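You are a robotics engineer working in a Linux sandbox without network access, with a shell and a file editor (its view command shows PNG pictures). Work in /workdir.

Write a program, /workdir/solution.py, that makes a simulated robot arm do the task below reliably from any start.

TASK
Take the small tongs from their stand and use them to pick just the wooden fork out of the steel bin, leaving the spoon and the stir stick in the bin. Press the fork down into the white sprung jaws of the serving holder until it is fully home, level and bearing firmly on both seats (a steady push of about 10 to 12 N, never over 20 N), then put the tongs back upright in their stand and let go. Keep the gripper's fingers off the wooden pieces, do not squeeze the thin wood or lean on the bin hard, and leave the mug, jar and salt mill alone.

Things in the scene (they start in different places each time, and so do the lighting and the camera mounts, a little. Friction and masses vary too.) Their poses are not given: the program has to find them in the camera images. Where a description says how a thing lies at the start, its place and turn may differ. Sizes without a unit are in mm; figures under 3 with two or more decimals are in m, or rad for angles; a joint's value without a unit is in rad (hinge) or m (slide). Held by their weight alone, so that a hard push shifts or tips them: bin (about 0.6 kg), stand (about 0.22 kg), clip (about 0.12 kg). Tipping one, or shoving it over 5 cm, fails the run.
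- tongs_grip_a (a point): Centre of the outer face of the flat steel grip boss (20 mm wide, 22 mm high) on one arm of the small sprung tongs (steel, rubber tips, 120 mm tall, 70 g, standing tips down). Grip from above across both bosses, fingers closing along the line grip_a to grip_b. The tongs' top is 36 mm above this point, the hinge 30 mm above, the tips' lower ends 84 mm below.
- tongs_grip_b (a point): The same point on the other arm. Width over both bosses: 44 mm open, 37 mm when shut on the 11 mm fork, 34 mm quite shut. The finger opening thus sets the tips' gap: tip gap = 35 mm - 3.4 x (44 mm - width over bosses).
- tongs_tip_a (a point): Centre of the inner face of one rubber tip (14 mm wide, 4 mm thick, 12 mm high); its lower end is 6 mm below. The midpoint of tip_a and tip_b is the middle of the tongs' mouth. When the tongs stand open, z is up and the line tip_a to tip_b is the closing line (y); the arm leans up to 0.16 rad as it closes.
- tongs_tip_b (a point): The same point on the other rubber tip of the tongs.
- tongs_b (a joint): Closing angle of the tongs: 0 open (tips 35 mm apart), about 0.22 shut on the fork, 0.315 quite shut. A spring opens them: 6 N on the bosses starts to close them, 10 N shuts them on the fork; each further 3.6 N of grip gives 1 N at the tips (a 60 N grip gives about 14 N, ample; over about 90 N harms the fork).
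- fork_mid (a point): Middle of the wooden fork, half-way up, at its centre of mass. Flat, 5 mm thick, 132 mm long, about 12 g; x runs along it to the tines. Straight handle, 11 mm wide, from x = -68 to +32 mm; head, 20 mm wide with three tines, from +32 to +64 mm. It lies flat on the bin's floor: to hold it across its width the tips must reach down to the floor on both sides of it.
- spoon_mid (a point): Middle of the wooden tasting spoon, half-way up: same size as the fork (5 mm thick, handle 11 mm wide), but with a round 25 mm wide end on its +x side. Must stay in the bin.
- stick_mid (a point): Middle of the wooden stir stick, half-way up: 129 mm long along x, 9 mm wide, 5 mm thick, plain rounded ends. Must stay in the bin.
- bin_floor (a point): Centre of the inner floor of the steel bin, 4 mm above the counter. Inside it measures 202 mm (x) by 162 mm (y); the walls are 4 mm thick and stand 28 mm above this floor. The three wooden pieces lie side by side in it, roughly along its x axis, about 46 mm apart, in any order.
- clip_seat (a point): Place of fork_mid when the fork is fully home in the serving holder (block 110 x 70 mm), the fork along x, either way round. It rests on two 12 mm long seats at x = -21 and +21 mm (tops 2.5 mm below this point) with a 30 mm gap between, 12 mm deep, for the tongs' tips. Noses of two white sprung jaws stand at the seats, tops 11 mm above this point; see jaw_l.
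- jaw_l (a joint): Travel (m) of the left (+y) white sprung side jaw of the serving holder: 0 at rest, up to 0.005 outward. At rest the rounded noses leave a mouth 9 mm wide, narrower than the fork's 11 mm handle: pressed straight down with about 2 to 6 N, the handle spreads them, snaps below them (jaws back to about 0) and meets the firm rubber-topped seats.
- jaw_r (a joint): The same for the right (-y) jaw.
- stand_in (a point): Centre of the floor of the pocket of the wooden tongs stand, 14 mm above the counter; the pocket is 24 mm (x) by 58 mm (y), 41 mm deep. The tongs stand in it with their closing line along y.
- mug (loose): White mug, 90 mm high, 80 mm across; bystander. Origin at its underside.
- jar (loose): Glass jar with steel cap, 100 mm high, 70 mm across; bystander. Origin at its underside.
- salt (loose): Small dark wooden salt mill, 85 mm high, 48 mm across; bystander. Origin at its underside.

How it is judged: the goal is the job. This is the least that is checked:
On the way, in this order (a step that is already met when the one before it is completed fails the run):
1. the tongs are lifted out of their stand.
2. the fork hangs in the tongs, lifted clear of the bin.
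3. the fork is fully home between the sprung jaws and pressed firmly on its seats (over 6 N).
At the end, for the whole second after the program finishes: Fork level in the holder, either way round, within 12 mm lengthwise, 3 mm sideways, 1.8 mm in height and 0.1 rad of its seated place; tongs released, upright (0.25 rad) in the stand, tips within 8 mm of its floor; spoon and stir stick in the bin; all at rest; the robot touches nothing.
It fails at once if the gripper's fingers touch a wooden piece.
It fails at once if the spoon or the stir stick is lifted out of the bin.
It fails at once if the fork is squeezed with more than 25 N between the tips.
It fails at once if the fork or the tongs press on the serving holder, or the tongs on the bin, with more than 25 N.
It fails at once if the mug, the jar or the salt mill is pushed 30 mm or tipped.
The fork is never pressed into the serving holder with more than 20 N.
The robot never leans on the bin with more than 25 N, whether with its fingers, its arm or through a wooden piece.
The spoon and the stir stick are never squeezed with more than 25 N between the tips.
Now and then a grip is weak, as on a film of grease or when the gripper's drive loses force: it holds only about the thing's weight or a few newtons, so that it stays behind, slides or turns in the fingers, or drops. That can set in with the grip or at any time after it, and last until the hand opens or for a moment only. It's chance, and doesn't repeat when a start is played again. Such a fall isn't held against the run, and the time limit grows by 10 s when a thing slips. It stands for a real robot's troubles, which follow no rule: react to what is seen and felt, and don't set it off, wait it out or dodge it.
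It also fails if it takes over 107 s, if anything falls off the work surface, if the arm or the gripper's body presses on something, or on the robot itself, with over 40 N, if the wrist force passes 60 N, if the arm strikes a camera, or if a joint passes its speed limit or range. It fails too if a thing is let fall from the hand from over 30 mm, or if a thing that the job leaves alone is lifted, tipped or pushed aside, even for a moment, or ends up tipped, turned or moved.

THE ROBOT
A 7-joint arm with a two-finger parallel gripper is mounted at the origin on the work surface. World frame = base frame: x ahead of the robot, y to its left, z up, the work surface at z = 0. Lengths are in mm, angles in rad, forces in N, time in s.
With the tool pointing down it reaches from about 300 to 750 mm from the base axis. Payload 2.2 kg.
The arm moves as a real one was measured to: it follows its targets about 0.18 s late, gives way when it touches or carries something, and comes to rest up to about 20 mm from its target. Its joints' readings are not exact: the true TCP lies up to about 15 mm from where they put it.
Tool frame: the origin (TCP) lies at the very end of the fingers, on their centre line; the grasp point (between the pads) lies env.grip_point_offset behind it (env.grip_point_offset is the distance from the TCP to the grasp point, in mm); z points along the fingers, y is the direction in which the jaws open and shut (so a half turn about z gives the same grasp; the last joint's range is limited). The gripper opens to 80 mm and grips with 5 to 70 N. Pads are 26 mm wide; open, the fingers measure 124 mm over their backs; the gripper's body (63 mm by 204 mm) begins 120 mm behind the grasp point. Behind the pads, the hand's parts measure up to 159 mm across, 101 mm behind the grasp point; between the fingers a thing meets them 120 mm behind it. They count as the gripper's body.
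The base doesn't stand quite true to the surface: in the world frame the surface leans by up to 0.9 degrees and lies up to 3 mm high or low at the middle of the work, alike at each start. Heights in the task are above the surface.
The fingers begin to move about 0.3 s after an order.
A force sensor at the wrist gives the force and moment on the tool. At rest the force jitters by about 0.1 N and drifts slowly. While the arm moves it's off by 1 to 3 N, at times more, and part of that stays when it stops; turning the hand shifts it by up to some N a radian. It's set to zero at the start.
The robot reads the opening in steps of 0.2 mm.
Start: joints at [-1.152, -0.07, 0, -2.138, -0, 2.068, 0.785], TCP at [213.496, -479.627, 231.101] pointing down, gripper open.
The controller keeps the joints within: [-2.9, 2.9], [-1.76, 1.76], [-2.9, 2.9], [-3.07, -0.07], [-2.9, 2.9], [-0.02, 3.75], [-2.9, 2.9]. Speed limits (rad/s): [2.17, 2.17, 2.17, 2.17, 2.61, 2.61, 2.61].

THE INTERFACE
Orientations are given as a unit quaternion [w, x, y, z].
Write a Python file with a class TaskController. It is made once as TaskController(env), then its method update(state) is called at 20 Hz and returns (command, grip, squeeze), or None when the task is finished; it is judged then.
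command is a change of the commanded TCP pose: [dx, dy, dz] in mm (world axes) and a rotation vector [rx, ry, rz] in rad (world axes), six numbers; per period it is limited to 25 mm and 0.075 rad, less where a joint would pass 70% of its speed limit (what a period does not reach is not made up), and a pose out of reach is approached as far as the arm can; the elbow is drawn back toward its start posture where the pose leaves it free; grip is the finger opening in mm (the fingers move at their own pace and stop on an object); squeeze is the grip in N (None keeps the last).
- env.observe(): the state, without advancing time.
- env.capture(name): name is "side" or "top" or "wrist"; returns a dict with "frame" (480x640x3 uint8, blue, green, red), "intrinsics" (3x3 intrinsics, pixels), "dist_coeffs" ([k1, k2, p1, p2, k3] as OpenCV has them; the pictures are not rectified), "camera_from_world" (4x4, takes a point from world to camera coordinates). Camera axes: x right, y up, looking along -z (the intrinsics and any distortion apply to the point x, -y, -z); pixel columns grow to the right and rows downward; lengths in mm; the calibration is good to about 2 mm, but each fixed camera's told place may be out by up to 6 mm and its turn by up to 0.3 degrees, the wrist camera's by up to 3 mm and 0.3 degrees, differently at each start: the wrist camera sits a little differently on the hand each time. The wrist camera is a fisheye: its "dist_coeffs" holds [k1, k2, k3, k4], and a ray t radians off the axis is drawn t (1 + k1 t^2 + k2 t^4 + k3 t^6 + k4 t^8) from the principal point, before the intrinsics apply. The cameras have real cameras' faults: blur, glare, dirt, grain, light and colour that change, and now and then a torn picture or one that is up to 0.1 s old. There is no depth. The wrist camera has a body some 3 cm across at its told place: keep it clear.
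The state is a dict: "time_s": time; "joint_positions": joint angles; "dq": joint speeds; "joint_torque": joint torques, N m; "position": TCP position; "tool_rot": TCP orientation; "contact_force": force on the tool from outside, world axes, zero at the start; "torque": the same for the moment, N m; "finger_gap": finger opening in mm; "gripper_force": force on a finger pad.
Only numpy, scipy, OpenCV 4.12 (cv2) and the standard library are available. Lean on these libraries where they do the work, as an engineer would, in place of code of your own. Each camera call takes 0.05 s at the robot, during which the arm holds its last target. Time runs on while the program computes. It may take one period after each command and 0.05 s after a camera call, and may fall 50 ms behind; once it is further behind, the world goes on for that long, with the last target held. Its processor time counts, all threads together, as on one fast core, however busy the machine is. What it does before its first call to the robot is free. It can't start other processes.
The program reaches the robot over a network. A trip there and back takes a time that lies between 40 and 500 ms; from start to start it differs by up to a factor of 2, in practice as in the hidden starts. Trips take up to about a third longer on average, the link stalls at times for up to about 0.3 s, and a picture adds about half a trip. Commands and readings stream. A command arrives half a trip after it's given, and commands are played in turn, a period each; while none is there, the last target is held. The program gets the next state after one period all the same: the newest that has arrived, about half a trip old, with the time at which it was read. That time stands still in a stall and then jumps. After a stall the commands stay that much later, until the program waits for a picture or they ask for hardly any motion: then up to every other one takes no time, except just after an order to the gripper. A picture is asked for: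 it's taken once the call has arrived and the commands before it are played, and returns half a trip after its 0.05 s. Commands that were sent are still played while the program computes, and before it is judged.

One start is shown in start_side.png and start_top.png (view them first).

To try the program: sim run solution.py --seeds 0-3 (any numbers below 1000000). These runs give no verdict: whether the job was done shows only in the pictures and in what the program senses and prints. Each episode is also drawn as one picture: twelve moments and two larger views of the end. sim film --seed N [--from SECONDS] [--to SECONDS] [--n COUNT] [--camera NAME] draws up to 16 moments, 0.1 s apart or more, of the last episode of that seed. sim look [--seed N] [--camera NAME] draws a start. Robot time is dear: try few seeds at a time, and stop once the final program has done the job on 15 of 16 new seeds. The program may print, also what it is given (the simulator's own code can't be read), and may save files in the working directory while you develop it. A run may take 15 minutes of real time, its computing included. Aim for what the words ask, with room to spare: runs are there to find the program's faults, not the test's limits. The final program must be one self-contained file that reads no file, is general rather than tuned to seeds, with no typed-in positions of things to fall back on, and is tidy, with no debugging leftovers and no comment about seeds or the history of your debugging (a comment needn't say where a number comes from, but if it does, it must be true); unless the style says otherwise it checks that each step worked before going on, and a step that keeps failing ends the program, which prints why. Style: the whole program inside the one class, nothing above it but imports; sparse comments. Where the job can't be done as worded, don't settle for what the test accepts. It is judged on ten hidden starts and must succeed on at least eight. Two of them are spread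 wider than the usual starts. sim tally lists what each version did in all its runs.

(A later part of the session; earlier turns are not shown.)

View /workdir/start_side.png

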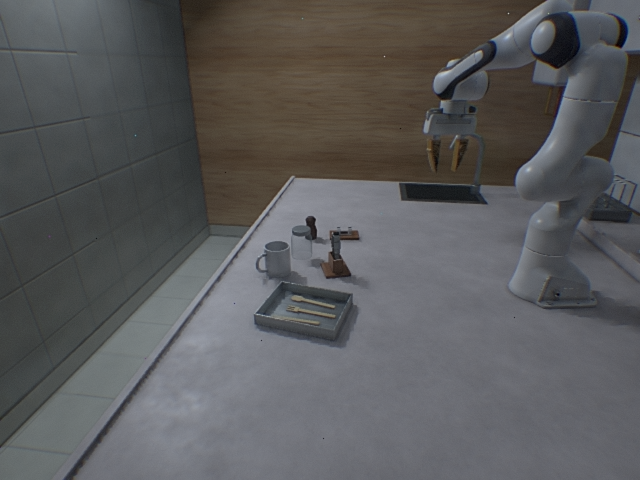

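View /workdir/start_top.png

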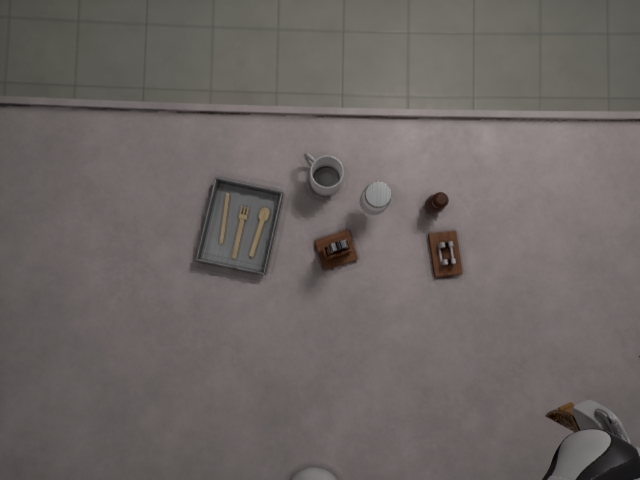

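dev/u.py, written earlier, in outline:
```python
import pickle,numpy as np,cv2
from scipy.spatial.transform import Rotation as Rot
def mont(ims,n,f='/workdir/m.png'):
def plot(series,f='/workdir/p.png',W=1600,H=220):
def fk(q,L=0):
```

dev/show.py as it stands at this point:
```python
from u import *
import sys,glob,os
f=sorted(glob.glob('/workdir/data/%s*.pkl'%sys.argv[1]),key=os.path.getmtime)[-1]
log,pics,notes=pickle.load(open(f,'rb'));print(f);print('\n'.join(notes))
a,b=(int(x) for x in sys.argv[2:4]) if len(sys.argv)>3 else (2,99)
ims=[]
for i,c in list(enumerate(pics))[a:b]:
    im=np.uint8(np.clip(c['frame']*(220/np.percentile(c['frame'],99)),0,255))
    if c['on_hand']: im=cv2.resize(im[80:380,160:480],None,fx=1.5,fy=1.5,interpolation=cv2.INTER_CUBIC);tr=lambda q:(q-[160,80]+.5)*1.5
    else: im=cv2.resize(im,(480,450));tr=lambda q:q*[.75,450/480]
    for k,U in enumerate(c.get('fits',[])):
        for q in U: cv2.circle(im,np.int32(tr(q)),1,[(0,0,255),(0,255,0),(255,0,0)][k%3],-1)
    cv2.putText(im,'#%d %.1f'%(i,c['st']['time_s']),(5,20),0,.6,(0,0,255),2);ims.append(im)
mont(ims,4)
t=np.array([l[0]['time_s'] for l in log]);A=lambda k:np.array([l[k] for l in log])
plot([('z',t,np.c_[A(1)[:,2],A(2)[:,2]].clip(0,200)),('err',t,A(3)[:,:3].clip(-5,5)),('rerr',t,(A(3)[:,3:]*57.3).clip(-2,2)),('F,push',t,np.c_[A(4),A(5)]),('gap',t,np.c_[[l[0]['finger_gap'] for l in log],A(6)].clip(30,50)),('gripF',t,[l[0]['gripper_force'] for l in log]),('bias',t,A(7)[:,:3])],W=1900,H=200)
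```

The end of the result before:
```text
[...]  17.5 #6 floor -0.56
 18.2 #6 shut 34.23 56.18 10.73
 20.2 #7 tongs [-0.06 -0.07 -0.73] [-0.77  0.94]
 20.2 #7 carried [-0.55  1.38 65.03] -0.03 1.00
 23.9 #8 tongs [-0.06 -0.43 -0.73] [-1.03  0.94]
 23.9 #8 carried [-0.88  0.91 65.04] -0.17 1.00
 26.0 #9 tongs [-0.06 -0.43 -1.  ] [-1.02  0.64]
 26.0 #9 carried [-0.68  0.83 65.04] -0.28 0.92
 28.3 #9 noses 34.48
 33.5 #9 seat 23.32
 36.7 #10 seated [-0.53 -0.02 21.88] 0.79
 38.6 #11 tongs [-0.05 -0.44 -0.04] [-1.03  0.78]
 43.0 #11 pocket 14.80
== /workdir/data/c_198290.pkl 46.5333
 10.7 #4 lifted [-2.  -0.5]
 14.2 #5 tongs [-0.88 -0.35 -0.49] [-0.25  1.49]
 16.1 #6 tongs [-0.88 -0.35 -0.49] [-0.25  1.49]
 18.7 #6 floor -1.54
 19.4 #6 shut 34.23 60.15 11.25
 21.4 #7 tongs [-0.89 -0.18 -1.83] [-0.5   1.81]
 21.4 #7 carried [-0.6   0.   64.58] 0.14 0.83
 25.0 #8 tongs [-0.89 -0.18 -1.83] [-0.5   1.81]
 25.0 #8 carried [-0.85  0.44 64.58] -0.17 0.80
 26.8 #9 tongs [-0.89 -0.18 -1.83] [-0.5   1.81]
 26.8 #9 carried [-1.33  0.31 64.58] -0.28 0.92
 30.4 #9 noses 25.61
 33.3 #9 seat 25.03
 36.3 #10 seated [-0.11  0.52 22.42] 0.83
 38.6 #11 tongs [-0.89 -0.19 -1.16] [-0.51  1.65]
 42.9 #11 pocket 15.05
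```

```bash
cd /workdir/dev; python3 - <<'E'
from u import *
S=[]
for f in ('165038','181534','193309','166549'):
    log,pics,notes=pickle.load(open(f'../data/c_{f}.pkl','rb'));log=[l for l in log if 25<l[0]['time_s']<39]
    t=np.array([l[0]['time_s'] for l in log]);A=lambda k:np.array([l[k] for l in log])
    S+=[(f+' z',t,np.c_[A(1)[:,2],A(2)[:,2]].clip(0,112)),('F,push, ex ey',t,np.c_[A(4),A(5),A(3)[:,:2].clip(-4,4)])]
plot(S,f='../p2.png',H=200)
E
python3 show.py c_181534 5 18 | tail -40
```

View /workdir/p2.png

View /workdir/m.png

```text
 58.2 #15 share 0.61
 58.2 #15 head [621.44 123.05   2.59   3.2 ] [0.54 0.66 0.91]
 58.2 #15 share 0.59
 58.2 #15 head [621.48 123.56   0.93   6.36] [0.54 0.66 0.89]
 58.2 #15 search fork [691.45 -20.08   7.96   0.  ] 0.49
 58.2 #15 share 0.33
 58.2 #15 share 0.17
 58.2 #15 search fork [695.45 123.92   7.96   0.  ] 0.46
 58.2 #15 share 0.42
 58.2 #15 share 0.25
 59.6 #16 search fork [645.45  73.92   7.96   0.09] 0.84
 59.6 #16 share 0.51
 59.6 #16 share 0.43
 59.6 #16 search fork [625.45 119.92   7.96   0.09] 0.81
 59.6 #16 share 0.67
 59.6 #16 head [621.96 123.86  -1.16   0.06] [0.6  0.71 0.88]
 59.6 #16 share 0.64
 59.6 #16 head [621.52 124.25  -1.6    3.2 ] [0.55 0.65 0.85]
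 59.6 #16 search fork [547.45 117.92   7.96   3.15] 0.46
 59.6 #16 share 0.40
 59.6 #16 share 0.14
 59.6 #16 search fork [593.45 147.92   7.96   0.  ] 0.43
 59.6 #16 share 0.30
 59.6 #16 share 0.34
 61.1 #17 search fork [645.45  73.92   7.96   0.09] 0.85
 61.1 #17 share 0.68
 61.1 #17 head [643.89  75.28   9.14   0.08] [0.73 0.91 0.58]
 61.1 #17 share 0.41
 61.1 #17 search fork [617.45 119.92   7.96   3.24] 0.81
 61.1 #17 share 0.63
 61.1 #17 head [619.39 123.34  -0.65   3.21] [0.57 0.67 0.89]
 61.1 #17 share 0.61
 61.1 #17 head [621.29 123.14   1.66   6.35] [0.57 0.67 0.89]
 61.1 #17 search fork [697.45 123.92   7.96   0.  ] 0.44
 61.1 #17 share 0.35
 61.1 #17 share 0.20
 61.1 #17 search fork [567.45  71.92   7.96   3.15] 0.42
 61.1 #17 share 0.53
 61.1 #17 share 0.31
 61.1 #17 FAIL cannot find the fork
```

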